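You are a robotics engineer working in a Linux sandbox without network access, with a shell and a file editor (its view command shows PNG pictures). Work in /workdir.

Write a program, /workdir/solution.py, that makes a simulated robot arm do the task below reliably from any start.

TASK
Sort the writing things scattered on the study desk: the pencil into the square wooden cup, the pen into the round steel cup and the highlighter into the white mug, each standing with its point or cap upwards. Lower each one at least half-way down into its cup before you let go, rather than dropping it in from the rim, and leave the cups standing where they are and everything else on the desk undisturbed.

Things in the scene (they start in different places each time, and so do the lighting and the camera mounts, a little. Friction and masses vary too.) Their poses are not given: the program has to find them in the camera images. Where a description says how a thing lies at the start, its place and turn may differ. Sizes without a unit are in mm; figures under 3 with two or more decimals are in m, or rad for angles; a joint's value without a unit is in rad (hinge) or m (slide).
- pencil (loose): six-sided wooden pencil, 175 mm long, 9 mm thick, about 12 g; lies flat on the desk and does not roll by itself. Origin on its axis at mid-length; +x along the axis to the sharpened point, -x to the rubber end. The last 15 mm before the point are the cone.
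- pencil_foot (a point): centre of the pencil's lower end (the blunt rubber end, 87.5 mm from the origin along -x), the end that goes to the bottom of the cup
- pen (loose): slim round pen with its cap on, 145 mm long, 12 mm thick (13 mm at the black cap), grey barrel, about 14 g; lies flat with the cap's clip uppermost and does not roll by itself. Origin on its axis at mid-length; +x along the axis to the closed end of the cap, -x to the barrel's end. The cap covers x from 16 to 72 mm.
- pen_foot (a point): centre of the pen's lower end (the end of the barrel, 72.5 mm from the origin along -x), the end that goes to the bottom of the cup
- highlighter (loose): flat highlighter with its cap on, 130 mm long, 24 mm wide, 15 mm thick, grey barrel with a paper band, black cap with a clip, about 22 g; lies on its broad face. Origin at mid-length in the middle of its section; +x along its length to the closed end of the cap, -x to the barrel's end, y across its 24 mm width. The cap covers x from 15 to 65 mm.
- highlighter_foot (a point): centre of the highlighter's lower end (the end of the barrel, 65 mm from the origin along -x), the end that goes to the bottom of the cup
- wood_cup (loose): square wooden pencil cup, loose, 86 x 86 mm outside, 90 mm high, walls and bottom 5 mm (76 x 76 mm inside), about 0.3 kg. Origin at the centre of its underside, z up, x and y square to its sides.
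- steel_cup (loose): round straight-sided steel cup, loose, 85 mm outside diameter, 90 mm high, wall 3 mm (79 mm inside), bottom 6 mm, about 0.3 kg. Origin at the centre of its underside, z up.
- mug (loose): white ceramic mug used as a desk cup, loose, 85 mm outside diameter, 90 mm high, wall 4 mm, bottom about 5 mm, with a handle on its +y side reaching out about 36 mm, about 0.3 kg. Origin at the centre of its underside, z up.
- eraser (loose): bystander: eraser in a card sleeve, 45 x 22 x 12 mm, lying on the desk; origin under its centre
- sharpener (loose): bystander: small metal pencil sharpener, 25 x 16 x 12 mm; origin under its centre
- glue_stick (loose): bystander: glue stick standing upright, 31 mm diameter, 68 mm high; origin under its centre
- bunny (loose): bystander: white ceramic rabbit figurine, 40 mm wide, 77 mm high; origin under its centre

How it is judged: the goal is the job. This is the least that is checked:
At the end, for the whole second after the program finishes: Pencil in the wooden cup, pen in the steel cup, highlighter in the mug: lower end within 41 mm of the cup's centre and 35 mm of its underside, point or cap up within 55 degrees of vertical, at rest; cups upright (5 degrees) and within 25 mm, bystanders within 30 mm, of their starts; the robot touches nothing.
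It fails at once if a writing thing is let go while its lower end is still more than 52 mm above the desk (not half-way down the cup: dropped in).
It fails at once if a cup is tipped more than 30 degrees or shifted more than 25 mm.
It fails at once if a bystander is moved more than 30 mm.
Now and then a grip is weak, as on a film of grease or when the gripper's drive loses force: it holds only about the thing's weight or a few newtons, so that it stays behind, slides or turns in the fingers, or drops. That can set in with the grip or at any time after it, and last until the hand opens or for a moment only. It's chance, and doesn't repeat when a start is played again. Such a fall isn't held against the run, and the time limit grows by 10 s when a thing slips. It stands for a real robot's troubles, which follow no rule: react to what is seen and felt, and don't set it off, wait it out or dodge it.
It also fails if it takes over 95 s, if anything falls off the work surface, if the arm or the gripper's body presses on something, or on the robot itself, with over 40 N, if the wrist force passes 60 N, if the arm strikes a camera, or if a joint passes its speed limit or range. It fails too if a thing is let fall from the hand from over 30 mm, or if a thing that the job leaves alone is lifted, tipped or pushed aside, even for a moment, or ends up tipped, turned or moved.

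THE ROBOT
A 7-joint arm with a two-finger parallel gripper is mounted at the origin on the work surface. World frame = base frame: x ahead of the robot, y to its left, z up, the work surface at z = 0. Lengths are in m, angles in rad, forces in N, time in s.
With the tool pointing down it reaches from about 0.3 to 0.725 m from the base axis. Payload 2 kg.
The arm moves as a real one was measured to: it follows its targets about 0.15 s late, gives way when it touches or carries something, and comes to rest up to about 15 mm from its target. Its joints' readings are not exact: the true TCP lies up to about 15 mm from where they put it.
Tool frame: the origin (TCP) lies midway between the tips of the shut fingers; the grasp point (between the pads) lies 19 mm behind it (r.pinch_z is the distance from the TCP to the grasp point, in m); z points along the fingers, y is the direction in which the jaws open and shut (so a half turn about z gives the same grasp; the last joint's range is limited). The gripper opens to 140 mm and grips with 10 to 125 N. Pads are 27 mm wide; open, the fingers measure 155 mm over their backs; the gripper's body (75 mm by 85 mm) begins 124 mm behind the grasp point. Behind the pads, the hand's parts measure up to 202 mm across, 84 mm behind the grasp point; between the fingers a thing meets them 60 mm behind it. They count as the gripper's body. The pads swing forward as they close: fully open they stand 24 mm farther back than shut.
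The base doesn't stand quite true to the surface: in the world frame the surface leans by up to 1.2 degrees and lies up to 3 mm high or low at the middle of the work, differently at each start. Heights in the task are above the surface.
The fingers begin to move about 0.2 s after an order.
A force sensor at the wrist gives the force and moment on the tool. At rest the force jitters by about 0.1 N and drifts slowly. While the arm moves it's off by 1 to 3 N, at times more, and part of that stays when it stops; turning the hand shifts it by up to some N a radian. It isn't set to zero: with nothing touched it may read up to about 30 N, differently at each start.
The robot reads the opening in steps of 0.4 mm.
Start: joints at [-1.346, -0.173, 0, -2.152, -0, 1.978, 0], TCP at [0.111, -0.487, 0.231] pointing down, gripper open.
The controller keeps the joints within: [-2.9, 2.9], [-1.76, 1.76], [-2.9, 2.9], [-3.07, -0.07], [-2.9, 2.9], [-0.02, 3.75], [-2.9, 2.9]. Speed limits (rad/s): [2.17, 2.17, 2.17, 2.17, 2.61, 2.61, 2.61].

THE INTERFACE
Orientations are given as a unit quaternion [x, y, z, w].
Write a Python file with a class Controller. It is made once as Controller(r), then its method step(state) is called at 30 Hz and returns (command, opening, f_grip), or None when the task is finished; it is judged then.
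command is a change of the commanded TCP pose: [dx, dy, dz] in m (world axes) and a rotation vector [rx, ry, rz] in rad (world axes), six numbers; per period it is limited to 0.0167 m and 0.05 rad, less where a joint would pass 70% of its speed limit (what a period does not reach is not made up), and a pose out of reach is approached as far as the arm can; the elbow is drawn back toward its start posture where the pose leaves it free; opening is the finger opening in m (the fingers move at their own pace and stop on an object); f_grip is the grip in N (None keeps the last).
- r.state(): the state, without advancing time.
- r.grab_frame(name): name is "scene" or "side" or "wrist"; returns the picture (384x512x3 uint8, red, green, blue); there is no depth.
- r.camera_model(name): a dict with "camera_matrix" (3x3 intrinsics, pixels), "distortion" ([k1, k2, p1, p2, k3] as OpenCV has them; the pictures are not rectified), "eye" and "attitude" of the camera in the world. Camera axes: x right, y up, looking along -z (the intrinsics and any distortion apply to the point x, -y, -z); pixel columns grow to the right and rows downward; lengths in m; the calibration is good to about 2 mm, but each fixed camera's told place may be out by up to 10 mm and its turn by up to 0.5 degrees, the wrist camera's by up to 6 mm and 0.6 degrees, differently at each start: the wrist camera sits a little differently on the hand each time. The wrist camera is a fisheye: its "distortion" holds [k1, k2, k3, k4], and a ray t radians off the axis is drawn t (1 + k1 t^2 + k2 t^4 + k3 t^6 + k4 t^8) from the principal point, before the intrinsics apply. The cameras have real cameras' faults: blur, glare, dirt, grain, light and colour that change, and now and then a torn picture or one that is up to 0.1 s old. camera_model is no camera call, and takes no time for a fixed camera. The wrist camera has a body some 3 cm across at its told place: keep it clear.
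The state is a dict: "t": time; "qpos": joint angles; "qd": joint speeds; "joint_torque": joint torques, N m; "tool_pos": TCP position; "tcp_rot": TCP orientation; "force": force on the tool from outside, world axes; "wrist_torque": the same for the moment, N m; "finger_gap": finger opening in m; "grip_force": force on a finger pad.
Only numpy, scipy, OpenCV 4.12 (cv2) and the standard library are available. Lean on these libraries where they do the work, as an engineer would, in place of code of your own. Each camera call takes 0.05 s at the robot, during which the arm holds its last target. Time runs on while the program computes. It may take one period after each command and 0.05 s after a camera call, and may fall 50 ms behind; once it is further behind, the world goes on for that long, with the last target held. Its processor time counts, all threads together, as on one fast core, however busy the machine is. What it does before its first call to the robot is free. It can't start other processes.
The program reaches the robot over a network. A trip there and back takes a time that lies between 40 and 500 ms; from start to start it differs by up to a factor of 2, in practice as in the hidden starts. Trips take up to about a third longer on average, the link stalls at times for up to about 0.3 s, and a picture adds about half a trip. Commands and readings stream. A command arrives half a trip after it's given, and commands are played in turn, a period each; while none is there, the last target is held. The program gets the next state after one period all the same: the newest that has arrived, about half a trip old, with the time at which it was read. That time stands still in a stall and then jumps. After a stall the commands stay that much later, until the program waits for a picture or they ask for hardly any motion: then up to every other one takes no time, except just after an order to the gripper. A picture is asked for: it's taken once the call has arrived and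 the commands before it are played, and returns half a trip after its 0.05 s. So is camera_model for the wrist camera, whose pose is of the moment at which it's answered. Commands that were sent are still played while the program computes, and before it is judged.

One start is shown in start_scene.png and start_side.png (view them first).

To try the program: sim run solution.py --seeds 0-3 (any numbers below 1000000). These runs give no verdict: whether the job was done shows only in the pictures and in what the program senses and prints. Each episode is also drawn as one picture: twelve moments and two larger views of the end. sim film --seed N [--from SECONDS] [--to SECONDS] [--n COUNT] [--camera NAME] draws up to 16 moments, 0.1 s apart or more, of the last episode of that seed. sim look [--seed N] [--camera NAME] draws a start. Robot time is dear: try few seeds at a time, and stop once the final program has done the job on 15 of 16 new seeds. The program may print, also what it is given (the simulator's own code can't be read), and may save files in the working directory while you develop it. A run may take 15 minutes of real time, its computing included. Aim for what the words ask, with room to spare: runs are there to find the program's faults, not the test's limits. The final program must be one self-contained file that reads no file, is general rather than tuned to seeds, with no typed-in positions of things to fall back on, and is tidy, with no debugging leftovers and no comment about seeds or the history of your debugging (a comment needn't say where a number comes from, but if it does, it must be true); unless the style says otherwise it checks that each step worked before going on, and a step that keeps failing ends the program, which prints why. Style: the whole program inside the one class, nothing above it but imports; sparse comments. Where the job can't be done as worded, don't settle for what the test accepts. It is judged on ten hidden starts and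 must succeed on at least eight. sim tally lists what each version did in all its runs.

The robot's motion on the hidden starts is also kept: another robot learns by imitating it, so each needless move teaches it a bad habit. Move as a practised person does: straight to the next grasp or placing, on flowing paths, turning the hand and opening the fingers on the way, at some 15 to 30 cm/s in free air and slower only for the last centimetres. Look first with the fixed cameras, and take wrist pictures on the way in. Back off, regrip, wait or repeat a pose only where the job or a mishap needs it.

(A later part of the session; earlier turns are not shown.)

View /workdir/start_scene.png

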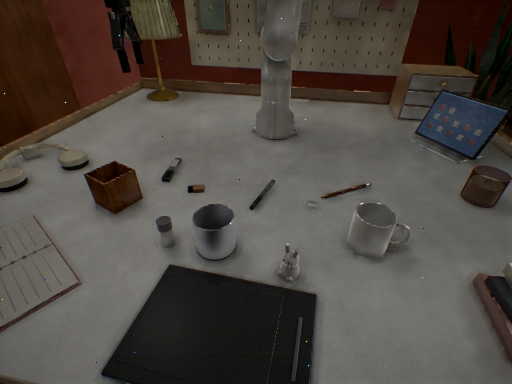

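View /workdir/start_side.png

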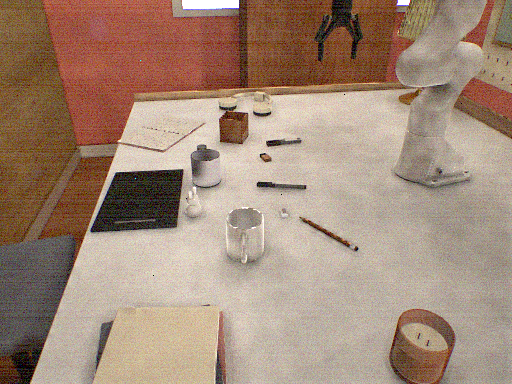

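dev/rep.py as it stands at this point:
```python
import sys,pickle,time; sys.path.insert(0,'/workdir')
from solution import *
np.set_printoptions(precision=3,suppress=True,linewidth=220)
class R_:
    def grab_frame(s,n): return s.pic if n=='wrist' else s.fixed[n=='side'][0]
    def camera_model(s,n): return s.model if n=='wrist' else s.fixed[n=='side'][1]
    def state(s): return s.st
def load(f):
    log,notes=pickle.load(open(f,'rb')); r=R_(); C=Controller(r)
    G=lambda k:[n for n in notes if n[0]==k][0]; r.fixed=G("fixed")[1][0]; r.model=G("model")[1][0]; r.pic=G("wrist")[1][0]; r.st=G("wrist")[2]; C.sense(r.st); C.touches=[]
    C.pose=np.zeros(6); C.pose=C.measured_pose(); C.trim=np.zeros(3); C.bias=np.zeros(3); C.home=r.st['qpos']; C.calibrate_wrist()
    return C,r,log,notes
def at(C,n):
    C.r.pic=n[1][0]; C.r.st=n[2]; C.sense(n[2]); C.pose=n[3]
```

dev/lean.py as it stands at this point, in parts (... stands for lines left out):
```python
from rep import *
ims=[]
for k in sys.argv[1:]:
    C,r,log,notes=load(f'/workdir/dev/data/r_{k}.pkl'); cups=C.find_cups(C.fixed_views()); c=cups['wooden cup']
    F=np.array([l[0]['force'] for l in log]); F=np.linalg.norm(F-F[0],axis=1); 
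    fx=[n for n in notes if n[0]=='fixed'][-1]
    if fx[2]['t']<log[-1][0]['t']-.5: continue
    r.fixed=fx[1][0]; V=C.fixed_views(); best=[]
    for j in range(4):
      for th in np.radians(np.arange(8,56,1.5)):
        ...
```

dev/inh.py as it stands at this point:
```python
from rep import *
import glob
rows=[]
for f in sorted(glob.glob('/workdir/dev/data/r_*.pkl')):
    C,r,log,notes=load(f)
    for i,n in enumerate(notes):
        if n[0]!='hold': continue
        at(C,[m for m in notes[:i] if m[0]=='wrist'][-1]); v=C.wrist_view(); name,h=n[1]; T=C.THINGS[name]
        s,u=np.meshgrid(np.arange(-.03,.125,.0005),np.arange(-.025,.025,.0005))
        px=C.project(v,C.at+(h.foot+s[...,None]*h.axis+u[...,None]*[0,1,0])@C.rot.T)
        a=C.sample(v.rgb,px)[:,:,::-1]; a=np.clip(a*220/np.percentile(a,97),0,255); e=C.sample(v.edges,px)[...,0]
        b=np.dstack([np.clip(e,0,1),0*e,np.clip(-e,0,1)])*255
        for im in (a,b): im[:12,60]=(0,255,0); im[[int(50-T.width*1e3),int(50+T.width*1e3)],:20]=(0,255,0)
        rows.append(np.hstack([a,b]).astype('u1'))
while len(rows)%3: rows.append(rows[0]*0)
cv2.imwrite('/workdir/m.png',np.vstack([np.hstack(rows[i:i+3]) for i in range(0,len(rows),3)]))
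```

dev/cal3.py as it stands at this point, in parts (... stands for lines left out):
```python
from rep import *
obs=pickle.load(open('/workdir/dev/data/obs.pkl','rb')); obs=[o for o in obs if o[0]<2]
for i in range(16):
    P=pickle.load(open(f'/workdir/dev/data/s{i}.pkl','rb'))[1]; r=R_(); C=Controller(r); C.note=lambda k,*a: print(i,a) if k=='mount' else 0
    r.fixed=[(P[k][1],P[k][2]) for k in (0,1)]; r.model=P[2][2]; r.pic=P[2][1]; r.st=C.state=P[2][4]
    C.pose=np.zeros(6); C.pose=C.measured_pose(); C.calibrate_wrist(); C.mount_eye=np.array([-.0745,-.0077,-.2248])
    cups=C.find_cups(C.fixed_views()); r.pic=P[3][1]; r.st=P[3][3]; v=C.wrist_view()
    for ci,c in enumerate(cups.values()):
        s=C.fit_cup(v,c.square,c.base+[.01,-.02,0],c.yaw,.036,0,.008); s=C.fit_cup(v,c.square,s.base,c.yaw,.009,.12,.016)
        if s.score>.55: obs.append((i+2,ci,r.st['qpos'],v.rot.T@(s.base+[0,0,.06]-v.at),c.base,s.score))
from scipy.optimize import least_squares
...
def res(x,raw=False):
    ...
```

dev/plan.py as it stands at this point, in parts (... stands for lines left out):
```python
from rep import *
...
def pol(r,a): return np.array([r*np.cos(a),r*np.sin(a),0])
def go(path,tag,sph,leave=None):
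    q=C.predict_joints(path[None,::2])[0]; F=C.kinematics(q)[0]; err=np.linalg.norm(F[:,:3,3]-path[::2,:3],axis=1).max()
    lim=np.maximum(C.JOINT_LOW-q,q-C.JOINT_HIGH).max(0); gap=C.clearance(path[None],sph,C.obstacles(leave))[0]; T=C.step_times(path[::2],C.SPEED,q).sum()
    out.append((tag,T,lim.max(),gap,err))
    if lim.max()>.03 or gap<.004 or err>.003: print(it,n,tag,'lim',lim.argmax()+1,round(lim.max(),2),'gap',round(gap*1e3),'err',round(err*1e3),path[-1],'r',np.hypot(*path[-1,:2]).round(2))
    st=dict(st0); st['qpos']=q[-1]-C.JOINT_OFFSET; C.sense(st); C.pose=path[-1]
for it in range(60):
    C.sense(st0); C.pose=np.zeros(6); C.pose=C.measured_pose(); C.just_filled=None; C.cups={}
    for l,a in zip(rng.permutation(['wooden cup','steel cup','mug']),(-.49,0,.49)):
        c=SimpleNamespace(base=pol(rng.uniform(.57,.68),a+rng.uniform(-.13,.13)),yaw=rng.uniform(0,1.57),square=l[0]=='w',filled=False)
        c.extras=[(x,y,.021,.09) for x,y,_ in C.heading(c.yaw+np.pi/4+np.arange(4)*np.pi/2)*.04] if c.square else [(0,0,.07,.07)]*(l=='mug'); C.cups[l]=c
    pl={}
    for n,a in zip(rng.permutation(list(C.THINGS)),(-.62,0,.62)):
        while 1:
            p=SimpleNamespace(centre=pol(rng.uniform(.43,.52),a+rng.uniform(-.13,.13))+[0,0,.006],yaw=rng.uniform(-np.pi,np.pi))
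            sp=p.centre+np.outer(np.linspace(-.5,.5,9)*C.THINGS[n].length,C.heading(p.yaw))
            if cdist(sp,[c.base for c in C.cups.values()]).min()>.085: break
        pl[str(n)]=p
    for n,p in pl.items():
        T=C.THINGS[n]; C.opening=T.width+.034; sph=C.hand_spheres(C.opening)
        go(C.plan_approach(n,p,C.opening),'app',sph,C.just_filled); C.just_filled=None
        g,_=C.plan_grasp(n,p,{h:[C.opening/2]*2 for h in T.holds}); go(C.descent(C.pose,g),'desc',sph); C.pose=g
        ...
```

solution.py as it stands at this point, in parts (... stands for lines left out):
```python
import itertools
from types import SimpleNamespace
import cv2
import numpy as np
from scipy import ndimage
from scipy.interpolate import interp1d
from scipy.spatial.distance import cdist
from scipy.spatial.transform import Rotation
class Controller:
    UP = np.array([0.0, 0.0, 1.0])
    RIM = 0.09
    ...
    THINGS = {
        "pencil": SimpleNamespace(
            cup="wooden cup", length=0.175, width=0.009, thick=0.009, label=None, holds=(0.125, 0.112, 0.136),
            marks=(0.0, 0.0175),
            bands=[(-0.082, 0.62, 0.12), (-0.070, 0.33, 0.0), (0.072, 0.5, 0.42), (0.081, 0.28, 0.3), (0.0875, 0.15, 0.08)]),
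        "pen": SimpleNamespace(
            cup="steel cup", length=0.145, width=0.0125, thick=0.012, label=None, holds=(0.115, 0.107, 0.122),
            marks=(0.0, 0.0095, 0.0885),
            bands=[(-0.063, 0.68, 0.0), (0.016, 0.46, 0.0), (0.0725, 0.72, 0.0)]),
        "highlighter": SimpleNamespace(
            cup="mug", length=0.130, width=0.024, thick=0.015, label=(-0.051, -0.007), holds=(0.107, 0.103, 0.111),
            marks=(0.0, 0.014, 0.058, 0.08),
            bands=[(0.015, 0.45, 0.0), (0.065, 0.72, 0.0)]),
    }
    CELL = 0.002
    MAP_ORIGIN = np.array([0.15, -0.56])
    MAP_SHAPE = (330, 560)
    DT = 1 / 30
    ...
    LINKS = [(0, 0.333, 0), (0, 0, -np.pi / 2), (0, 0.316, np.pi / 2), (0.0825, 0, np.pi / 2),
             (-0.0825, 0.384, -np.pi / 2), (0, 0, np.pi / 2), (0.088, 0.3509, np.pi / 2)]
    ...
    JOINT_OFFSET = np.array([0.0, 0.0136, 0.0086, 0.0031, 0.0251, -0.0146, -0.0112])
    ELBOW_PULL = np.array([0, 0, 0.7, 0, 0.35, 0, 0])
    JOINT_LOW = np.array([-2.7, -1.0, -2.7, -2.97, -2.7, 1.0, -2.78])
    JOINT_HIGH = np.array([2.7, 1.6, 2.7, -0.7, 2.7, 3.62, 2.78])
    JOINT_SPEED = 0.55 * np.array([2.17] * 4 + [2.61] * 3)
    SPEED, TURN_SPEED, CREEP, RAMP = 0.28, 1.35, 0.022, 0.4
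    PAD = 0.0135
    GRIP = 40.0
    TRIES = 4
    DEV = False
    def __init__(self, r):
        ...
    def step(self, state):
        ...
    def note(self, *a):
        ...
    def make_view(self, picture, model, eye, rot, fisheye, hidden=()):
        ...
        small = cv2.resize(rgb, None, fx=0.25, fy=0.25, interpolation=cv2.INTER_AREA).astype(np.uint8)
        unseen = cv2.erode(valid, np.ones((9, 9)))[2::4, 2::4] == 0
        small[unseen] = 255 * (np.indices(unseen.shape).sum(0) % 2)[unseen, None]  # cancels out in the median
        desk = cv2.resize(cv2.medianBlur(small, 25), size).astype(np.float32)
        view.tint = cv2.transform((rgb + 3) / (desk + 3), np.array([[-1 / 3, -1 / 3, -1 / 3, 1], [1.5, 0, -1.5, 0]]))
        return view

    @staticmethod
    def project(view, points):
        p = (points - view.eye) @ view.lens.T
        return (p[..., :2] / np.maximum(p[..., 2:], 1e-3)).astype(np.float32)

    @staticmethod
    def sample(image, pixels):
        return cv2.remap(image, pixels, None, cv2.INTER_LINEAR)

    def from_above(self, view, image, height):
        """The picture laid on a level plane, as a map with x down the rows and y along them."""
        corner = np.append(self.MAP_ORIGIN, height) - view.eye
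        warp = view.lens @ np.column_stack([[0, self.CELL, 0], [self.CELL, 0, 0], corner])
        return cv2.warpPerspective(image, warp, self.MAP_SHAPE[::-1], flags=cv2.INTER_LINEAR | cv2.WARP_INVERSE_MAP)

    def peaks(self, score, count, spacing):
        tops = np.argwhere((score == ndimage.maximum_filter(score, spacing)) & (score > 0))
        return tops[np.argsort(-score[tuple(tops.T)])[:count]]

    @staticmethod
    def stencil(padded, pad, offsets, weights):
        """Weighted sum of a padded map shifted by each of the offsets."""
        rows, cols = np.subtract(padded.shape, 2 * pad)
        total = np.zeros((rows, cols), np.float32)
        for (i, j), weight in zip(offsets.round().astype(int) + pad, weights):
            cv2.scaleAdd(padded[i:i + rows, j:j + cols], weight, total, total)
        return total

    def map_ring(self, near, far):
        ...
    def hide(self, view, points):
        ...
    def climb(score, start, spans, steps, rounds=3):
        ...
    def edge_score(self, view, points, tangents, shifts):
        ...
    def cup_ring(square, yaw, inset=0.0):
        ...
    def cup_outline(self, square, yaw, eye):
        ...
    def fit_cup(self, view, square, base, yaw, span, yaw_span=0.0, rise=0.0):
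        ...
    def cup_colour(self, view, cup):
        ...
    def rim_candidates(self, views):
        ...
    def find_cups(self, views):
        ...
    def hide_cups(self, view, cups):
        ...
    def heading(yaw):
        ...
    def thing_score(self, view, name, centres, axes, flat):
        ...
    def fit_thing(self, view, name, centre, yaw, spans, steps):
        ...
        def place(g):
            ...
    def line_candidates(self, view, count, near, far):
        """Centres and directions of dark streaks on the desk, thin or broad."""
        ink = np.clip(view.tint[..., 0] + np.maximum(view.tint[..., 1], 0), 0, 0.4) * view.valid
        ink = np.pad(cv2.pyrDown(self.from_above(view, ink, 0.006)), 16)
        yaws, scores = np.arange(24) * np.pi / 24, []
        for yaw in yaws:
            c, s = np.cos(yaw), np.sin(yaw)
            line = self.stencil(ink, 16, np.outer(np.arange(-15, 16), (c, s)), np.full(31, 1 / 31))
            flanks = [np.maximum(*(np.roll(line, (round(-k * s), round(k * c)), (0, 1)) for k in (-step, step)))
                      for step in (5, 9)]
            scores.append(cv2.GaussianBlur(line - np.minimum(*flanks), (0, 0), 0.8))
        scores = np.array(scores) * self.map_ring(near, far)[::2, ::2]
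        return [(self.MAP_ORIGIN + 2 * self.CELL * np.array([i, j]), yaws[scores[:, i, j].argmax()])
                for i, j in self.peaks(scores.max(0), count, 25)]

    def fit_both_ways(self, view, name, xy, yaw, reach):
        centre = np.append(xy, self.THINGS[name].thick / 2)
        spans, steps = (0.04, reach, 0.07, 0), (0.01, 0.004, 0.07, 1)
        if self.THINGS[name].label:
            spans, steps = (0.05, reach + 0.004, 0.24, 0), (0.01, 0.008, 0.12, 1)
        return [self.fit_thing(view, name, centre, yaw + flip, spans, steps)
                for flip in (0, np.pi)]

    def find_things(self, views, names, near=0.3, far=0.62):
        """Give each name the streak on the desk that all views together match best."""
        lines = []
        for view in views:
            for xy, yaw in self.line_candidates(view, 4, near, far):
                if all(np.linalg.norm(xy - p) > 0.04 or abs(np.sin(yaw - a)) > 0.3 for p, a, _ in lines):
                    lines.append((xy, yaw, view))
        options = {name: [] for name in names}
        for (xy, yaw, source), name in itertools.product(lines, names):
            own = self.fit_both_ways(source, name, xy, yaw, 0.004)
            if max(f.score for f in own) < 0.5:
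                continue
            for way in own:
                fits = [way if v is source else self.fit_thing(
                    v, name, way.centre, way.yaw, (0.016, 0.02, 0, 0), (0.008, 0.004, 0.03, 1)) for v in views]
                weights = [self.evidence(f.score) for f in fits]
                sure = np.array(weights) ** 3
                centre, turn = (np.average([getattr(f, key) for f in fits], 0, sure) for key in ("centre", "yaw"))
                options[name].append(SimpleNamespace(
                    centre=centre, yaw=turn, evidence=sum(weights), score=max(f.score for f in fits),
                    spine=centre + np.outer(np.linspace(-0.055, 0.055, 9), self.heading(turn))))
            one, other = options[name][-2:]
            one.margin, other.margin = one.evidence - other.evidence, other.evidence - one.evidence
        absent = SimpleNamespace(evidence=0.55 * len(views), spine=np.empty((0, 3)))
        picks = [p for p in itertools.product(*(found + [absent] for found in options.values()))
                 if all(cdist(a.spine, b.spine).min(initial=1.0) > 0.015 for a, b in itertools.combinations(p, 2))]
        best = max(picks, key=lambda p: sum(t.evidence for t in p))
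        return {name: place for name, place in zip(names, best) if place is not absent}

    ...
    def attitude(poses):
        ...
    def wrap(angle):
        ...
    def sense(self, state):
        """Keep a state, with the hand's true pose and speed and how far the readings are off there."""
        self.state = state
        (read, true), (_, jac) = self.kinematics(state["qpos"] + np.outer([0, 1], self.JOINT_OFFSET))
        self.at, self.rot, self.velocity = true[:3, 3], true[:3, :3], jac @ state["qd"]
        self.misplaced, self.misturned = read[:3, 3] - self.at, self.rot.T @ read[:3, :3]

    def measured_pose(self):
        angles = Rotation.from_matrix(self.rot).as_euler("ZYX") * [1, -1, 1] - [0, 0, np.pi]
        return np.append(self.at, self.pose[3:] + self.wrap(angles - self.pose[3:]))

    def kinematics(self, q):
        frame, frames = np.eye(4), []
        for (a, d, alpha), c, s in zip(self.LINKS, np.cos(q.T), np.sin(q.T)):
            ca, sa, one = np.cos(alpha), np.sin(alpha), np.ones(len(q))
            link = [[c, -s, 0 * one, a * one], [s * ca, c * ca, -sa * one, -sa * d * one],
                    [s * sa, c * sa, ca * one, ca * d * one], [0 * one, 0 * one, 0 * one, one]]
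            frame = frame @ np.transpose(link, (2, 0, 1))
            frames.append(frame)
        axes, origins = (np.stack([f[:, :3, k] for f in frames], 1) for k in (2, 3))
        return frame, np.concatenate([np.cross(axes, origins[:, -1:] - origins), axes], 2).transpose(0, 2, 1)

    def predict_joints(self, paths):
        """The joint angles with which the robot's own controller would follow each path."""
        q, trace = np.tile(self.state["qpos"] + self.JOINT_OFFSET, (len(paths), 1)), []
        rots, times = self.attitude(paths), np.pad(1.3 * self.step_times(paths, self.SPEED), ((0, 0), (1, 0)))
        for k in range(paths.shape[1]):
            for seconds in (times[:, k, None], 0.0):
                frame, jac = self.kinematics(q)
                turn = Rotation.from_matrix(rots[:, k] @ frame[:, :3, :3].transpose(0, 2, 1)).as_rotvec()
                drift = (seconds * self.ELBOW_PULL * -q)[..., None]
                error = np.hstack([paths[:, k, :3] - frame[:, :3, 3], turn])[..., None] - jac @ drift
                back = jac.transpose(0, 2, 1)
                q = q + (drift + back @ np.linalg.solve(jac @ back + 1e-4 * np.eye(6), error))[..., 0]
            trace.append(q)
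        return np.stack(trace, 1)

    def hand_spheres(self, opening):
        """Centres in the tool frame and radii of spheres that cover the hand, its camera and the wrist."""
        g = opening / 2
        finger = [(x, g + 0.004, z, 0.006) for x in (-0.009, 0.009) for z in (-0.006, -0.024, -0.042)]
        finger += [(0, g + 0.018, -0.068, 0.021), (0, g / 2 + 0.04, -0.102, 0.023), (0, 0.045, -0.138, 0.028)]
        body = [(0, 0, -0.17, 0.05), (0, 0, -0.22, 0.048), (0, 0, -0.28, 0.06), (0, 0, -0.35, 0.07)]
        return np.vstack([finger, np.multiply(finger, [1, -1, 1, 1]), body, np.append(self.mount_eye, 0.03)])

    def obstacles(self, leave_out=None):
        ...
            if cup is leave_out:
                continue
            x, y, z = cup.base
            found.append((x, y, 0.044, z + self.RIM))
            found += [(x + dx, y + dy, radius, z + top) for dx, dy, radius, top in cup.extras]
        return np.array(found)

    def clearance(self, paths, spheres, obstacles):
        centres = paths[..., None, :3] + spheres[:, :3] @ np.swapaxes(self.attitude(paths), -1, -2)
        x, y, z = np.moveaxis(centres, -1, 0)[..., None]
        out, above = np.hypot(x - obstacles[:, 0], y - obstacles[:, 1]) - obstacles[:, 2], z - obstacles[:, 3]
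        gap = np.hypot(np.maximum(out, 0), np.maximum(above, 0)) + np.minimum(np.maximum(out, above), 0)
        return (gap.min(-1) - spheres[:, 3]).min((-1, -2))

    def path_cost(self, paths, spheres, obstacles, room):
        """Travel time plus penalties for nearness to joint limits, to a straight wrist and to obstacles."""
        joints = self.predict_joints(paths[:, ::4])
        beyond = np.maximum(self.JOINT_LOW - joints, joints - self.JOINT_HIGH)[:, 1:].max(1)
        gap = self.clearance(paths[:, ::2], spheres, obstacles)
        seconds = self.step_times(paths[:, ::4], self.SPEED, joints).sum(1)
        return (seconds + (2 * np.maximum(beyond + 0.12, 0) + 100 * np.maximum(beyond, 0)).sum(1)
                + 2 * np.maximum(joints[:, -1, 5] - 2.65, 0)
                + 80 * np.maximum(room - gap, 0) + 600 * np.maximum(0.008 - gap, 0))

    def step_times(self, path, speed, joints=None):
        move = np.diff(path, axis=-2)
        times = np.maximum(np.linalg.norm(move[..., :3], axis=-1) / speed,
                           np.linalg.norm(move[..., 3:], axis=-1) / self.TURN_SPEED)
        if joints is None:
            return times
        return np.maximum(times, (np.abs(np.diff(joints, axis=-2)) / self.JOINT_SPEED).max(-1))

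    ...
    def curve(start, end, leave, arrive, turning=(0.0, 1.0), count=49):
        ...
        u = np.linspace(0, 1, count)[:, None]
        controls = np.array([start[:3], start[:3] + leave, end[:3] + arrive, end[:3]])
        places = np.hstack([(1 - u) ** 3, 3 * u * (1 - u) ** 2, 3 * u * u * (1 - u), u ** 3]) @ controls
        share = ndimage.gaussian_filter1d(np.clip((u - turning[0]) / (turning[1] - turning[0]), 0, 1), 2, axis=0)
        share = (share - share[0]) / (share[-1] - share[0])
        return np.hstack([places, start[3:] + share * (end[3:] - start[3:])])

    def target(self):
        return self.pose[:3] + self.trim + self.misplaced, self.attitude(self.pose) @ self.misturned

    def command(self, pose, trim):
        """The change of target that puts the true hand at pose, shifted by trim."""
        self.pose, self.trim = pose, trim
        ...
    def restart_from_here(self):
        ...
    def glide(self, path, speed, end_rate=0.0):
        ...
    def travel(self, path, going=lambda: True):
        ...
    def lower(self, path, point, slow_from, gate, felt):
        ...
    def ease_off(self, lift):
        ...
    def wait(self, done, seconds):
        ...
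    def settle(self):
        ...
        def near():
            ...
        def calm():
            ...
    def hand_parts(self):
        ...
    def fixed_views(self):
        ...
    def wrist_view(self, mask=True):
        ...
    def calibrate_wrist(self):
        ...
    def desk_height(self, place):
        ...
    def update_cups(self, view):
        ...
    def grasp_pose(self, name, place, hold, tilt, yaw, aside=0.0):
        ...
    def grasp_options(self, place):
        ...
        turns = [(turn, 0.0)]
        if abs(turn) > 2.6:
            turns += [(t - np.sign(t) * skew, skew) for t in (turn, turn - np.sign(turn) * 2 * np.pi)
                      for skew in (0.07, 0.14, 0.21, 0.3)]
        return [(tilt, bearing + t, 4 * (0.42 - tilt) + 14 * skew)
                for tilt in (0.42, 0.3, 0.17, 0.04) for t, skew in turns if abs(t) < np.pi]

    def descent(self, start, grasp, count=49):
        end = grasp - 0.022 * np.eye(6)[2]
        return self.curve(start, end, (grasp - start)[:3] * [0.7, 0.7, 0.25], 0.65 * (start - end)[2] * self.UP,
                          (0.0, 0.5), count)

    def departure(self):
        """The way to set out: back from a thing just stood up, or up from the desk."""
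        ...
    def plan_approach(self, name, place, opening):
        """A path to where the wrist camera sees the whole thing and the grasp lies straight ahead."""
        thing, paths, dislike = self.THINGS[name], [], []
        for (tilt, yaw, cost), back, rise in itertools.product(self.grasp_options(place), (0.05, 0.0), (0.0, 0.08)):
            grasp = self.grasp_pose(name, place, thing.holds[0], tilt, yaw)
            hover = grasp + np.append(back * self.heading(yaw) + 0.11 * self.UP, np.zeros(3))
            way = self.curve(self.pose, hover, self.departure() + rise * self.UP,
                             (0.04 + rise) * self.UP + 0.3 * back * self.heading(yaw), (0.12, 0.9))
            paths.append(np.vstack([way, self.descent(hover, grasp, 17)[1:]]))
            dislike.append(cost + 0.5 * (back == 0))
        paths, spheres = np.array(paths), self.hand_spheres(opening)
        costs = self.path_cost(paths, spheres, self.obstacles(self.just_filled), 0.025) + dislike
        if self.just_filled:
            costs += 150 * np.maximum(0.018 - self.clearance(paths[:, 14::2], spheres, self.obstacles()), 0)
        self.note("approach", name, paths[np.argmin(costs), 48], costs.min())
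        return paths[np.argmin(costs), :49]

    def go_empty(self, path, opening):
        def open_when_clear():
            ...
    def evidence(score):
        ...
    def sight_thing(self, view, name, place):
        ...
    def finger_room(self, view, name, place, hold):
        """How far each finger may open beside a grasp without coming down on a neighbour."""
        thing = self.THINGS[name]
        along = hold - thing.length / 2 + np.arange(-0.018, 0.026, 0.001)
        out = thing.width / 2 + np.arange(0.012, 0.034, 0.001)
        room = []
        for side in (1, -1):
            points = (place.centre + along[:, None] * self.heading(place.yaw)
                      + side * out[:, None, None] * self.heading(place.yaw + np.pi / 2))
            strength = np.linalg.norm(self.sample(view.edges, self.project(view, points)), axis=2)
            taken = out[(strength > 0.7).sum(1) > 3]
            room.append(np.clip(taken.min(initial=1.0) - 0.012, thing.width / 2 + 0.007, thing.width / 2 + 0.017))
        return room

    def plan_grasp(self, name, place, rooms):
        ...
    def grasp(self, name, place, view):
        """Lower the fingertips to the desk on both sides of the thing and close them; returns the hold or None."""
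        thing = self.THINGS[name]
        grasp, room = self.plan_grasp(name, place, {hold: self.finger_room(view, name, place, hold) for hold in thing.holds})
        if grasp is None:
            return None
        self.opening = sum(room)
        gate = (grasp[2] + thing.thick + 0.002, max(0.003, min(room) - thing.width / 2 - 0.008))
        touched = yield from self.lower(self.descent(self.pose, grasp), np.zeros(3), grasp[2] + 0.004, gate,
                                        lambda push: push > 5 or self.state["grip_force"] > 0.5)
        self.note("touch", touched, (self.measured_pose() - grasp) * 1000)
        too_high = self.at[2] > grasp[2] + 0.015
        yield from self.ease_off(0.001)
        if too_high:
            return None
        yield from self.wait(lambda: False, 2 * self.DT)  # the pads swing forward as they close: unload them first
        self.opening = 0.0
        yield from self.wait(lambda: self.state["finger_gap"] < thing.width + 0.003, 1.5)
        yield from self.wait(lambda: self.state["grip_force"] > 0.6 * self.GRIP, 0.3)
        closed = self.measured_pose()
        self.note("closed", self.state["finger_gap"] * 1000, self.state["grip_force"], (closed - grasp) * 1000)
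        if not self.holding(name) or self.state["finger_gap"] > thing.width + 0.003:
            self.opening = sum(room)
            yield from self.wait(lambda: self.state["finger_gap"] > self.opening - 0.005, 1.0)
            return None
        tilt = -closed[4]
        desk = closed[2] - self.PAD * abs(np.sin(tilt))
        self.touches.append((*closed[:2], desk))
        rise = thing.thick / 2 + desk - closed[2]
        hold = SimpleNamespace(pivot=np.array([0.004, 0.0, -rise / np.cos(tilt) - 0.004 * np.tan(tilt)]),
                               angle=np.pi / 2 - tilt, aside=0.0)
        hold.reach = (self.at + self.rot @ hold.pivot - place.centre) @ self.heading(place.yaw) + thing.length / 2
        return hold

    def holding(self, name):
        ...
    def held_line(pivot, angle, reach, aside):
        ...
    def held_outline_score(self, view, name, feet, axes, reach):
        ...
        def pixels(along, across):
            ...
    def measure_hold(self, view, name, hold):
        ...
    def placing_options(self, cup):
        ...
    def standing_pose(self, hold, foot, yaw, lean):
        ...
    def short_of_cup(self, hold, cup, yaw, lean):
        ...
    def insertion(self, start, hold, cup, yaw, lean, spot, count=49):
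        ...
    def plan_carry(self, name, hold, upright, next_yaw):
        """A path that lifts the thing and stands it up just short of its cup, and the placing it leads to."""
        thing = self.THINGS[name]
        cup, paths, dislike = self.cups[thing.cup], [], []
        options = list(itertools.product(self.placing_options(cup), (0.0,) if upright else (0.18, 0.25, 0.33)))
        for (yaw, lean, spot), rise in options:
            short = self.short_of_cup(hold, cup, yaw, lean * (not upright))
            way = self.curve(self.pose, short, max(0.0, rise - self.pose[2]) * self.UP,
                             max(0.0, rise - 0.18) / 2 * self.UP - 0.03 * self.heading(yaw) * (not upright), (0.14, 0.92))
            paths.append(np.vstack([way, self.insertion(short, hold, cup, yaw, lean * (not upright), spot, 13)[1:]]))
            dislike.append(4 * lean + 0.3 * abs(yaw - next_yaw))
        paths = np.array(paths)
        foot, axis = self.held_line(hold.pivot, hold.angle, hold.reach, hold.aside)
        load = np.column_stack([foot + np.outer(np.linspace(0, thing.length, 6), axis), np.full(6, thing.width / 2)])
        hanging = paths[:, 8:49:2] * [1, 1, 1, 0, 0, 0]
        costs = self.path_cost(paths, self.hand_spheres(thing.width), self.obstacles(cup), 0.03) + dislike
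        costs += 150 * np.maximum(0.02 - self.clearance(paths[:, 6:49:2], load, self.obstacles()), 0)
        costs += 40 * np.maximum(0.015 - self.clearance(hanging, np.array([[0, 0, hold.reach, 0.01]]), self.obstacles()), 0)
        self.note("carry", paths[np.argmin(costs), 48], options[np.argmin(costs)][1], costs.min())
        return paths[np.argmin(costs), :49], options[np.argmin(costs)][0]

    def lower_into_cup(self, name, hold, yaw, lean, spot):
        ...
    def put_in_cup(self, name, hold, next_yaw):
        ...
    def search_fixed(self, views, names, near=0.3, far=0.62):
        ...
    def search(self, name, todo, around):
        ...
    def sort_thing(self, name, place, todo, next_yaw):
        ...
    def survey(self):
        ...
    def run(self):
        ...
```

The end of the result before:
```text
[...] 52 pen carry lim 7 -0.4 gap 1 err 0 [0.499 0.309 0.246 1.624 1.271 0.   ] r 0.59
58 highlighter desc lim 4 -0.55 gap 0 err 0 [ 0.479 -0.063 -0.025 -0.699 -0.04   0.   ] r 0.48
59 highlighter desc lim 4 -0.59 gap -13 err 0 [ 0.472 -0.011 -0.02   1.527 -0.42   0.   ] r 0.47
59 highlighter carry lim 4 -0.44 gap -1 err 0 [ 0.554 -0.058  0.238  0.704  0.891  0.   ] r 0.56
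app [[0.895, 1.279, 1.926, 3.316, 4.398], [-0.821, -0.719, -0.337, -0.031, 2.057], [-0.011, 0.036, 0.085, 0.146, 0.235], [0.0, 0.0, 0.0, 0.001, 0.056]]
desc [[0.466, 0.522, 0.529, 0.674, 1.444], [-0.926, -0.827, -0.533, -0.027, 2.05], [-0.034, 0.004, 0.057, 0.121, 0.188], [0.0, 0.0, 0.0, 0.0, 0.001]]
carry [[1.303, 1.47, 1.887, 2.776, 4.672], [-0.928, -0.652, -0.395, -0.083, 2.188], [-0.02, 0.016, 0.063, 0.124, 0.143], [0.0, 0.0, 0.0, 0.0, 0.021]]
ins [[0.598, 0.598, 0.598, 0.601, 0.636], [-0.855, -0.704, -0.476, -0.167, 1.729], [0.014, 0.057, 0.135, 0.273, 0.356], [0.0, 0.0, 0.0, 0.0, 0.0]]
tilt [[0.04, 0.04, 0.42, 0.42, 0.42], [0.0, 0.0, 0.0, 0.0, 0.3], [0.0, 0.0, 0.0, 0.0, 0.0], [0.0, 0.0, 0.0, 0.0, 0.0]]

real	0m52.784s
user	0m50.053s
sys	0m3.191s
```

```bash
cd /workdir; python3 - <<'E'
s=open('solution.py').read()
a=s.index("        finger = [(x, g"); b=s.index("        return np.vstack([finger")
s=s[:a]+'''        finger = [(x, g + 0.004, z, 0.006) for x in (-0.009, 0.009) for z in (-0.006, -0.03, -0.054)]
        finger += [(0, g + 0.006, -0.08, 0.019), (0, g + 0.012, -0.104, 0.019), (0, g / 2 + 0.029, -0.134, 0.022),
                   (0, 0.046, -0.166, 0.025)]
        body = [(0, 0, -0.18, 0.046), (0, 0, -0.225, 0.048), (0, 0, -0.28, 0.06), (0, 0, -0.35, 0.07)]
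'''+s[b:]
a=s.index("    @staticmethod\n    def curve"); b=s.index("    def target")
s=s[:a]+'''    @staticmethod
    def curve(start, end, leave, arrive, turning=(0.0, 1.0), count=49, via=None):
        """A Bezier path that sets out along leave, comes in from arrive and turns within a span of the way.

        With via, the hand holds that pitch for the middle of the turn.
        """
        u = np.linspace(0, 1, count)[:, None]
        controls = np.array([start[:3], start[:3] + leave, end[:3] + arrive, end[:3]])
        places = np.hstack([(1 - u) ** 3, 3 * u * (1 - u) ** 2, 3 * u * u * (1 - u), u ** 3]) @ controls
        share = np.clip((u - turning[0]) / (turning[1] - turning[0]), 0, 1)
        angles = start[3:] + share * (end[3:] - start[3:])
        if via is not None:
            angles[:, 1] = np.interp(share[:, 0], (0, 0.35, 0.7, 1), (start[4], via, via, end[4]))
        angles = ndimage.gaussian_filter1d(angles, count / 25, axis=0, mode="nearest")
        angles += (1 - u) * (start[3:] - angles[0]) + u * (end[3:] - angles[-1])
        return np.hstack([places, angles])

'''+s[b:]
s=s.replace('''        for (tilt, yaw, cost), back, rise in itertools.product(self.grasp_options(place), (0.05, 0.0), (0.0, 0.08)):''',
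'''        ways = ((0.0, None), (0.08, None), (0.0, 0.0), (0.1, -0.05))
        for (tilt, yaw, cost), back, (rise, via) in itertools.product(self.grasp_options(place), (0.05, 0.0), ways):''')
s=s.replace("0.3 * back * self.heading(yaw), (0.12, 0.9))","0.3 * back * self.heading(yaw), (0.12, 0.9), via=via)")
s=s.replace('''(0.0,) if upright else (0.18, 0.25, 0.33)))
        for (yaw, lean, spot), rise in options:''','''((0.18, None), (0.26, None), (0.34, None), (0.22, 0.1))))
        for (yaw, lean, spot), (rise, via) in options:''')
s=s.replace('''            way = self.curve(self.pose, short, max(0.0, rise - self.pose[2]) * self.UP,
                             max(0.0, rise - 0.18) / 2 * self.UP - 0.03 * self.heading(yaw) * (not upright), (0.14, 0.92))''',
'''            arrive = (rise - 0.18) / 2 * self.UP - 0.03 * self.heading(yaw) * (not upright)
            way = self.curve(self.pose, short, max(0.0, rise - self.pose[2]) * self.UP, arrive, (0.14, 0.92), via=via)''')
s=s.replace("+ 2 * np.maximum(joints[:, -1, 5] - 2.65, 0)","+ 2 * np.maximum(joints[:, -1, 5] - 2.65, 0) + 3 * np.maximum(joints[..., 5].max(1) - 2.9, 0)\n                + 4 * np.maximum(np.abs(np.diff(joints, axis=1)).max((1, 2)) - 0.55, 0)")
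open('solution.py','w').write(s)
E
cat > dev/t5.py <<'E'
from rep import *
a=[]
for k in ('1063380','1293287'):
  C,r,log,notes=load(f'/workdir/dev/data/r_{k}.pkl'); fx=[n for n in notes if n[0]=='fixed'][-1]; r.fixed=fx[1][0]; r.st=fx[2]
  for v in C.fixed_views():
    im=cv2.resize(np.clip(v.rgb[:,:,::-1]*220/np.percentile(v.rgb,90),0,255).astype('u1'),None,fx=3,fy=3); S=C.hand_spheres(r.st['finger_gap']); P=C.at+S[:,:3]@C.rot.T; px=C.project(v,P)*3+1
    for p,q,s in zip(px,P,S): cv2.circle(im,tuple(p.astype(int)),int(3*s[3]*v.focal/np.linalg.norm(q-v.eye)),(0,255,0))
    a.append(cv2.getRectSubPix(im,(480,480),tuple(map(float,px[-4]))))
cv2.imwrite('/workdir/m.png',np.hstack(a))
D=[]
for i in range(16):
    P=pickle.load(open(f'/workdir/dev/data/s{i}.pkl','rb'))[1]; r.fixed=[(P[k][1],P[k][2]) for k in (0,1)]; r.st=P[0][3]; pl=C.survey()
    print(i,[(n[:4],round(np.hypot(*p.centre[:2]),2),round(cdist(p.centre+np.outer(np.linspace(-.5,.5,9)*C.THINGS[n].length,C.heading(p.yaw)),[c.base for c in C.cups.values()]).min(),3),round(float(p.margin),2)) for n,p in pl.items()].__repr__().replace('np.float64',''),[round(float(np.hypot(*c.base[:2])),2) for c in C.cups.values()])
E
cd dev; python3 t5.py; python3 plan.py 0 | cut -c1-260
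```

View /workdir/m.png

```text
0 [('penc', (0.46), (0.101), 0.59), ('pen', (0.46), (0.269), 0.47), ('high', (0.45), (0.105), 0.1)] [0.57, 0.59, 0.67]
1 [('penc', (0.44), (0.218), 1.36), ('pen', (0.47), (0.082), 0.83), ('high', (0.46), (0.097), 1.83)] [0.67, 0.61, 0.6]
2 [('penc', (0.49), (0.122), 0.8), ('pen', (0.45), (0.151), 0.76), ('high', (0.49), (0.168), 1.01)] [0.59, 0.65, 0.67]
3 [('penc', (0.46), (0.109), 0.56), ('pen', (0.43), (0.232), 1.35), ('high', (0.44), (0.182), 0.79)] [0.62, 0.65, 0.58]
4 [('penc', (0.44), (0.17), 0.4), ('pen', (0.44), (0.169), 0.78), ('high', (0.51), (0.175), 0.79)] [0.61, 0.61, 0.58]
5 [('penc', (0.44), (0.177), 0.52), ('pen', (0.43), (0.149), 1.92), ('high', (0.45), (0.231), 2.18)] [0.62, 0.56, 0.64]
6 [('penc', (0.48), (0.135), 0.83), ('pen', (0.5), (0.112), 0.32), ('high', (0.5), (0.133), 0.67)] [0.68, 0.61, 0.62]
7 [('penc', (0.47), (0.113), 0.08), ('pen', (0.46), (0.18), 0.7), ('high', (0.48), (0.15), 1.63)] [0.59, 0.63, 0.59]
8 [('penc', (0.49), (0.147), 0.64), ('pen', (0.51), (0.154), 1.06), ('high', (0.45), (0.157), 1.64)] [0.65, 0.62, 0.62]
9 [('penc', (0.45), (0.236), 1.22), ('pen', (0.49), (0.119), 1.28), ('high', (0.51), (0.107), 1.51)] [0.65, 0.66, 0.61]
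10 [('penc', (0.47), (0.195), 0.91), ('pen', (0.44), (0.187), 2.08), ('high', (0.48), (0.166), 1.59)] [0.65, 0.65, 0.62]
11 [('penc', (0.48), (0.132), 0.59), ('pen', (0.46), (0.152), 0.81)] [0.63, 0.6, 0.61]
12 [('penc', (0.47), (0.117), 0.53), ('pen', (0.45), (0.185), 1.13), ('high', (0.45), (0.176), 2.05)] [0.68, 0.65, 0.59]
13 [('penc', (0.48), (0.105), 0.48), ('pen', (0.44), (0.181), 0.87), ('high', (0.47), (0.16), 0.9)] [0.63, 0.67, 0.6]
14 [('penc', (0.5), (0.157), 0.98), ('pen', (0.45), (0.164), 1.47), ('high', (0.44), (0.161), 1.88)] [0.62, 0.65, 0.64]
15 [('penc', (0.48), (0.147), 0.78), ('pen', (0.46), (0.093), 1.79), ('high', (0.46), (0.22), 1.81)] [0.66, 0.61, 0.63]
0 pen desc lim 4 -0.37 gap -7 err 0 [ 0.38  -0.293 -0.018  1.443 -0.42   0.   ] r 0.48
1 highlighter app lim 4 -0.06 gap 128 err 5 [ 0.387  0.085  0.11   2.727 -0.3    0.   ] r 0.4
3 pencil desc lim 4 -0.6 gap 1 err 0 [ 0.497  0.023 -0.022 -0.536 -0.04   0.   ] r 0.5
3 highlighter app lim 7 -0.25 gap 41 err 7 [ 0.26   0.317  0.112  2.686 -0.42   0.   ] r 0.41
4 pencil app lim 4 -0.0 gap 94 err 4 [ 0.399  0.03   0.115  2.708 -0.42   0.   ] r 0.4
8 pencil desc lim 6 -0.87 gap -3 err 0 [ 0.418  0.275 -0.017  1.713 -0.42   0.   ] r 0.5
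10 pen app lim 4 -0.22 gap 40 err 3 [ 0.38   0.335  0.114  1.936 -0.42   0.   ] r 0.51
12 highlighter desc lim 4 -0.88 gap -18 err 0 [ 0.52  -0.018 -0.02  -1.295 -0.42   0.   ] r 0.52
12 highlighter carry lim 4 -0.57 gap -2 err 0 [ 0.6    0.022  0.238 -0.769  0.891  0.   ] r 0.6
12 pen carry lim 7 0.03 gap 112 err 0 [ 0.547 -0.332  0.246 -1.081  1.011  0.   ] r 0.64
14 highlighter desc lim 4 -0.71 gap -23 err 0 [ 0.407 -0.333 -0.025 -1.069 -0.04   0.   ] r 0.53
14 highlighter carry lim 7 -0.36 gap -6 err 0 [ 0.507 -0.302  0.238 -1.61   1.271  0.   ] r 0.59
14 pen app lim 4 -0.03 gap 44 err 11 [ 0.399 -0.009  0.114  2.409 -0.42   0.   ] r 0.4
27 pencil app lim 4 -0.21 gap 171 err 4 [ 0.416  0.004  0.112  2.752 -0.17   0.   ] r 0.42
28 pencil app lim 4 -0.4 gap 137 err 4 [ 0.381  0.327  0.115  2.208 -0.42   0.   ] r 0.5
29 highlighter desc lim 4 -0.6 gap -1 err 0 [ 0.37  -0.331 -0.025 -1.292 -0.04   0.   ] r 0.5
32 pen desc lim 4 -0.42 gap 0 err 0 [ 0.411 -0.246 -0.018  1.45  -0.42   0.   ] r 0.48
35 highlighter app lim 4 -0.07 gap 124 err 56 [ 0.343  0.293  0.112  3.615 -0.42   0.   ] r 0.45
42 highlighter desc lim 4 -0.69 gap -6 err 0 [ 0.436 -0.294 -0.025  0.43  -0.04   0.   ] r 0.53
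44 pencil app lim 4 -0.06 gap 107 err 5 [ 0.324  0.174  0.115 -1.777 -0.42   0.   ] r 0.37
46 highlighter desc lim 4 -0.62 gap -3 err 0 [ 0.474 -0.046 -0.02  -1.611 -0.42   0.   ] r 0.48
48 highlighter desc lim 4 -0.56 gap -3 err 0 [ 0.398 -0.278 -0.025 -1.346 -0.04   0.   ] r 0.49
53 highlighter carry lim 7 0.03 gap 93 err 0 [ 0.523  0.223  0.238 -0.137  1.011  0.   ] r 0.57
59 highlighter desc lim 4 -0.59 gap -4 err 0 [ 0.472 -0.011 -0.02   1.527 -0.42   0.   ] r 0.47
app [[0.895, 1.279, 1.94, 3.336, 4.456], [-0.821, -0.732, -0.354, -0.058, -0.0], [0.02, 0.037, 0.086, 0.15, 0.235], [0.0, 0.0, 0.0, 0.001, 0.056]]
desc [[0.467, 0.525, 0.529, 0.644, 0.883], [-0.934, -0.823, -0.539, -0.053, -0.0], [-0.023, 0.014, 0.062, 0.124, 0.188], [0.0, 0.0, 0.0, 0.0, 0.0]]
carry [[1.347, 1.462, 1.848, 2.715, 3.135], [-0.928, -0.66, -0.409, -0.112, 0.034], [-0.006, 0.027, 0.071, 0.132, 0.149], [0.0, 0.0, 0.0, 0.0, 0.001]]
ins [[0.598, 0.598, 0.598, 0.601, 0.704], [-0.858, -0.708, -0.488, -0.225, -0.052], [0.02, 0.059, 0.137, 0.273, 0.356], [0.0, 0.0, 0.0, 0.0, 0.0]]
tilt [[0.04, 0.17, 0.42, 0.42, 0.42], [0.0, 0.0, 0.0, 0.0, 0.3], [0.0, 0.0, 0.0, 0.0, 0.0], [0.0, 0.0, 0.0, 0.0, 0.0]]
```

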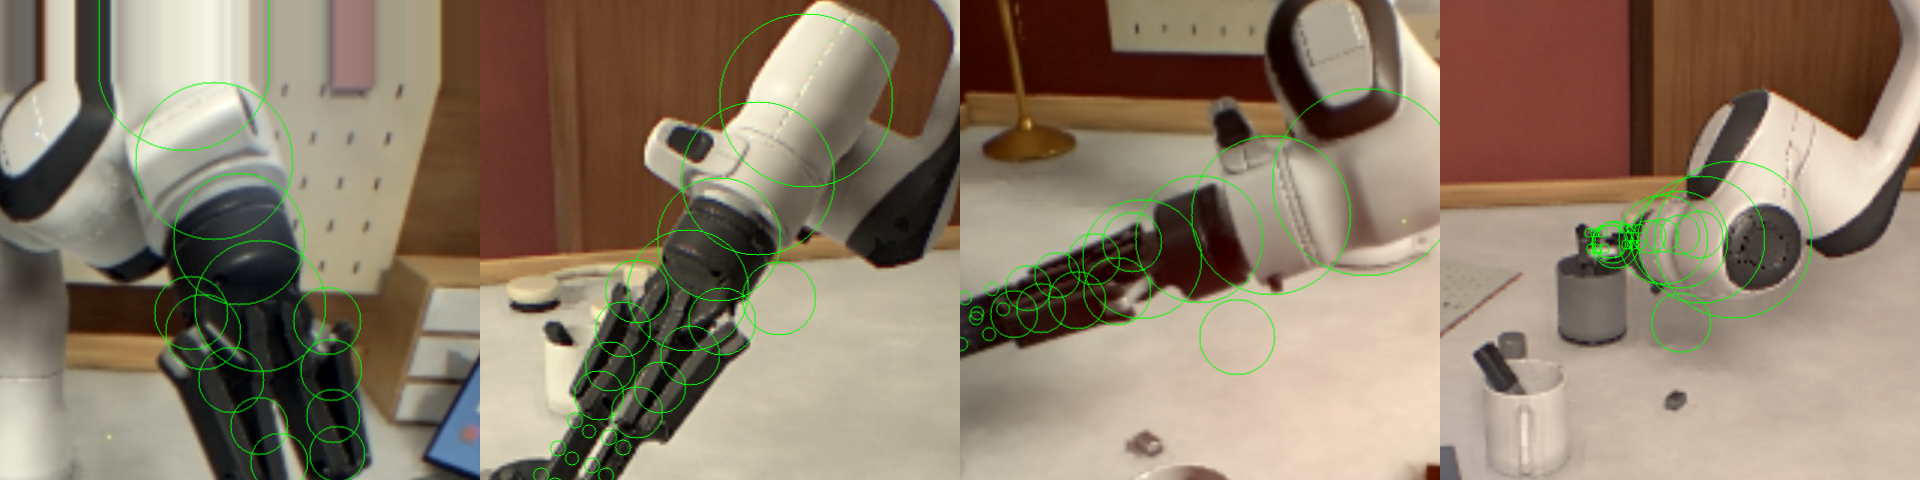

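```bash
cd /workdir; python3 - <<'E'
s=open('solution.py').read()
s=s.replace("(0, g + 0.012, -0.104, 0.019), (0, g / 2 + 0.029, -0.134, 0.022),\n                   (0, 0.046, -0.166, 0.025)]","(0, g + 0.015, -0.102, 0.019), (0, g / 2 + 0.033, -0.134, 0.022),\n                   (0, 0.05, -0.166, 0.025)]")
s=s.replace("return frame, np.concatenate([np.cross(axes, origins[:, -1:] - origins), axes], 2).transpose(0, 2, 1)","jac = np.concatenate([np.cross(axes, origins[:, -1:] - origins), axes], 2).transpose(0, 2, 1)\n        return frame, jac, origins[:, 5]")
s=s.replace("    def kinematics(self, q):\n",'    def kinematics(self, q):\n        """The TCP\'s frame, the Jacobian and the wrist\'s centre for each row of joint angles."""\n')
s=s.replace("(read, true), (_, jac) =","(read, true), (_, jac), _ =").replace("frame, jac = self.kinematics(q)","frame, jac, _ = self.kinematics(q)")
a=s.index("    def clearance"); b=s.index("    def step_times")
s=s[:a]+'''    @staticmethod
    def sphere_gap(centres, radii, obstacles):
        x, y, z = np.moveaxis(centres.astype(np.float32), -1, 0)[..., None]
        cx, cy, radius, top = obstacles.T.astype(np.float32)
        out, above = np.sqrt((x - cx) ** 2 + (y - cy) ** 2) - radius, z - top
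        gap = np.sqrt(np.maximum(out, 0) ** 2 + np.maximum(above, 0) ** 2) + np.minimum(np.maximum(out, above), 0)
        return gap.min(-1) - radii

    def clearance(self, paths, spheres, obstacles):
        centres = paths[..., None, :3] + spheres[:, :3] @ np.swapaxes(self.attitude(paths), -1, -2)
        return self.sphere_gap(centres, spheres[:, 3], obstacles).min((-1, -2))

    def path_cost(self, paths, spheres, obstacles, room):
        """Travel time plus penalties for nearness to joint limits, to a straight wrist and to obstacles."""
        coarse = paths[:, ::4]
        joints = self.predict_joints(coarse)
        frames, _, wrists = self.kinematics(joints.reshape(-1, 7))
        missed = np.linalg.norm(frames[:, :3, 3].reshape(len(paths), -1, 3) - coarse[..., :3], axis=2).max(1)
        beyond = np.maximum(self.JOINT_LOW - joints, joints - self.JOINT_HIGH)[:, 1:].max(1)
        gap = np.minimum(self.clearance(paths[:, ::2], spheres, obstacles),
                         self.sphere_gap(wrists, 0.08, obstacles).reshape(len(paths), -1).min(1))
        return (self.step_times(coarse, self.SPEED, joints).sum(1) + 200 * np.maximum(missed - 0.003, 0)
                + (2 * np.maximum(beyond + 0.12, 0) + 100 * np.maximum(beyond, 0)).sum(1)
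                + 2 * np.maximum(joints[:, -1, 5] - 2.65, 0) + 3 * np.maximum(joints[..., 5].max(1) - 2.9, 0)
                + 4 * np.maximum(np.abs(np.diff(joints, axis=1)).max((1, 2)) - 0.55, 0)
                + 80 * np.maximum(room - gap, 0) + 600 * np.maximum(0.008 - gap, 0))

'''+s[b:]
# descent: judge clearance only down to the desk
s=s.replace("    def descent(self, start, grasp, count=49):\n        end = grasp - 0.022 * np.eye(6)[2]","    def descent(self, start, grasp, count=49, beyond=0.0):\n        end = grasp - beyond * np.eye(6)[2]")
s=s.replace("self.lower(self.descent(self.pose, grasp), np","self.lower(self.descent(self.pose, grasp, beyond=0.024), np")
s=s.replace('''            room.append(np.clip(taken.min(initial=1.0) - 0.012, thing''','''            to_cup = self.sphere_gap(points[0, len(along) // 2], 0.0, self.obstacles())
            room.append(np.clip(min(taken.min(initial=1.0) - 0.012, out[0] + to_cup - 0.036), thing''')
# highlighter candidates from its cap
a=s.index("    def fit_both_ways"); b=s.index("    def find_things")
s=s[:a]+'''    def cap_candidates(self, view, name, count, near, far):
        """Centres and directions of a broad thing, from turning it about each dark blot that may be its cap."""
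        thing = self.THINGS[name]
        blots = cv2.GaussianBlur(self.from_above(view, view.tint[..., 0] * view.valid, thing.thick / 2), (0, 0), 6)
        for cell in self.peaks((blots - 0.15) * self.map_ring(near - 0.04, far + 0.04), count, 25):
            cap = np.append(self.MAP_ORIGIN + self.CELL * cell, thing.thick / 2)
            yaws, backs = np.arange(32) * np.pi / 16, np.array([0.028, 0.04, 0.052])[:, None]
            scores = np.array([self.thing_score(view, name, cap - backs * axis, np.tile(axis, (3, 1)), np.cross(self.UP, axis))
                               for axis in self.heading(yaws)])
            i, j = np.unravel_index(scores.argmax(), scores.shape)
            yield (cap - backs[j] * self.heading(yaws[i]))[:2], yaws[i]

    def candidates(self, views, broad, near, far):
        """Distinct (centre, yaw, view) guesses for thin things, or for the broad thing named."""
        found = []
        for view in views:
            for xy, yaw in self.cap_candidates(view, broad, 4, near, far) if broad else self.line_candidates(view, 4, near, far):
                if broad or all(np.linalg.norm(xy - p) > 0.04 or abs(np.sin(yaw - a)) > 0.3 for p, a, _ in found):
                    found.append((xy, yaw, view))
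        return found

'''+s[b:]
a=s.index("        lines = []\n"); b=s.index("            if max(f.score for f in own)")
s=s[:a]+'''        thin, options = self.candidates(views, None, near, far), {name: [] for name in names}
        guesses = [(name, *guess) for name in names
                   for guess in (self.candidates(views, name, near, far) if self.THINGS[name].label else thin)]
        for name, xy, yaw, source in guesses:
            centre = np.append(xy, self.THINGS[name].thick / 2)
            spans = (0.02, 0.008, 0.14, 0) if self.THINGS[name].label else (0.04, 0.004, 0.07, 0)
            own = [self.fit_thing(source, name, centre, yaw + flip, spans, (0.01, 0.004, 0.07, 1)) for flip in (0, np.pi)]
'''+s[b:]
s=s.replace('"""Centres and directions of dark streaks on the desk, thin or broad."""','"""Centres and directions of dark streaks on the desk."""')
s=s.replace("self.fit_thing(\n                    v, name, way.centre, way.yaw, (0.016, 0.02, 0, 0)","self.fit_thing(\n                    v, name, way.centre, way.yaw, (0.024, 0.024, 0, 0)").replace("(0.008, 0.004, 0.03, 1)) for v","(0.008, 0.006, 0.03, 1)) for v")
open('solution.py','w').write(s)
t=open('dev/t5.py').read(); t=t.replace("pl=C.survey()","t0=time.process_time(); pl=C.survey(); print(round(time.process_time()-t0,2),end=' ')").replace("round(float(p.margin),2))","round(float(p.margin),2),round(float(p.evidence),2))")
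open('dev/t5.py','w').write(t)
E
cd dev; OMP_NUM_THREADS=1 python3 t5.py; sed -i 's/>.085: break/>.095: break/; s/go(C.descent(C.pose,g)/go(C.descent(C.pose,g)/' plan.py; python3 plan.py 1 | cut -c1-260
```

```text
1.41 0 [('penc', (0.46), (0.101), 0.72, 4.07), ('pen', (0.47), (0.26), 0.99, 3.59), ('high', (0.46), (0.082), 1.98, 2.34)] [0.57, 0.59, 0.67]
1.07 1 [('penc', (0.44), (0.218), 1.36, 5.62), ('pen', (0.47), (0.082), 0.82, 2.54), ('high', (0.46), (0.097), 1.8, 2.37)] [0.67, 0.61, 0.6]
1.03 2 [('penc', (0.49), (0.122), 0.81, 4.59), ('pen', (0.45), (0.151), 0.77, 2.82), ('high', (0.49), (0.168), 2.01, 2.88)] [0.59, 0.65, 0.67]
1.01 3 [('penc', (0.47), (0.108), 0.53, 4.0), ('pen', (0.43), (0.232), 1.35, 3.0), ('high', (0.44), (0.182), 1.37, 2.72)] [0.62, 0.65, 0.58]
1.18 4 [('penc', (0.44), (0.17), 0.4, 3.62), ('pen', (0.45), (0.169), 0.79, 2.53), ('high', (0.52), (0.175), 1.31, 1.92)] [0.61, 0.61, 0.58]
1.05 5 [('penc', (0.44), (0.177), 0.52, 3.57), ('pen', (0.43), (0.149), 1.92, 4.49), ('high', (0.45), (0.228), 3.51, 4.15)] [0.62, 0.56, 0.64]
0.95 6 [('penc', (0.48), (0.135), 0.83, 4.84), ('pen', (0.5), (0.112), 0.33, 1.74), ('high', (0.51), (0.132), 0.83, 1.61)] [0.68, 0.61, 0.62]
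1.11 7 [('penc', (0.47), (0.113), 0.1, 3.64), ('pen', (0.46), (0.18), 0.69, 2.53), ('high', (0.48), (0.15), 1.9, 2.5)] [0.59, 0.63, 0.59]
1.05 8 [('penc', (0.49), (0.147), 0.68, 3.16), ('pen', (0.51), (0.152), 1.11, 3.17), ('high', (0.44), (0.166), 3.32, 4.08)] [0.65, 0.62, 0.62]
1.2 9 [('penc', (0.45), (0.235), 1.19, 4.98), ('pen', (0.49), (0.118), 1.29, 2.82), ('high', (0.51), (0.113), 2.79, 3.14)] [0.65, 0.66, 0.61]
0.99 10 [('penc', (0.47), (0.195), 0.91, 4.49), ('pen', (0.44), (0.187), 2.08, 4.78), ('high', (0.48), (0.162), 2.74, 3.31)] [0.65, 0.65, 0.62]
0.98 11 [('penc', (0.48), (0.133), 0.59, 3.56), ('pen', (0.46), (0.152), 0.82, 3.2), ('high', (0.49), (0.123), 1.66, 2.43)] [0.63, 0.6, 0.61]
0.97 12 [('penc', (0.47), (0.117), 0.41, 2.39), ('pen', (0.45), (0.185), 1.14, 3.8), ('high', (0.45), (0.176), 2.9, 3.74)] [0.68, 0.65, 0.59]
1.01 13 [('penc', (0.48), (0.105), 0.47, 2.98), ('pen', (0.44), (0.181), 0.87, 3.01), ('high', (0.47), (0.156), 1.5, 2.86)] [0.63, 0.67, 0.6]
1.2 14 [('penc', (0.5), (0.157), 0.96, 4.28), ('pen', (0.45), (0.163), 1.44, 4.08), ('high', (0.44), (0.158), 3.3, 3.85)] [0.62, 0.65, 0.64]
1.05 15 [('penc', (0.48), (0.147), 0.78, 3.54), ('pen', (0.46), (0.093), 1.79, 4.23), ('high', (0.46), (0.218), 2.8, 3.73)] [0.66, 0.61, 0.63]
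9 pencil app lim 4 -0.31 gap 63 err 3 [ 0.444 -0.076  0.115 -1.506 -0.42   0.   ] r 0.45
14 pencil desc lim 6 -0.56 gap -4 err 0 [ 0.511 -0.052  0.    -0.365 -0.04   0.   ] r 0.51
23 highlighter app lim 4 -0.02 gap 83 err 25 [ 0.324  0.25   0.112 -2.076 -0.42   0.   ] r 0.41
30 highlighter app lim 4 -0.29 gap 83 err 5 [ 0.4    0.045  0.112  1.923 -0.42   0.   ] r 0.4
35 pen app lim 4 -0.12 gap 148 err 16 [ 0.4   -0.033  0.114 -2.279 -0.42   0.   ] r 0.4
52 highlighter desc lim 4 -0.85 gap -2 err 0 [ 0.471 -0.219  0.002  0.918 -0.42   0.   ] r 0.52
52 pen desc lim 4 -0.47 gap 3 err 0 [ 0.394  0.248 -0.001 -0.695 -0.04   0.   ] r 0.47
app [[0.846, 1.207, 1.853, 3.265, 4.098], [-0.82, -0.755, -0.39, -0.079, -0.001], [0.022, 0.044, 0.096, 0.155, 0.282], [0.0, 0.0, 0.0, 0.001, 0.025]]
desc [[0.393, 0.456, 0.456, 0.495, 0.974], [-0.947, -0.802, -0.52, -0.059, 0.006], [-0.004, 0.02, 0.076, 0.143, 0.198], [0.0, 0.0, 0.0, 0.0, 0.0]]
carry [[1.355, 1.488, 1.838, 2.521, 3.14], [-0.864, -0.694, -0.429, -0.08, 0.011], [0.008, 0.028, 0.08, 0.127, 0.152], [0.0, 0.0, 0.0, 0.0, 0.0]]
ins [[0.598, 0.598, 0.598, 0.601, 0.674], [-0.887, -0.707, -0.5, -0.304, -0.049], [0.022, 0.067, 0.137, 0.247, 0.334], [0.0, 0.0, 0.0, 0.0, 0.0]]
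tilt [[0.04, 0.17, 0.42, 0.42, 0.42], [0.0, 0.0, 0.0, 0.0, 0.21], [0.0, 0.0, 0.0, 0.0, 0.0], [0.0, 0.0, 0.0, 0.0, 0.0]]
```

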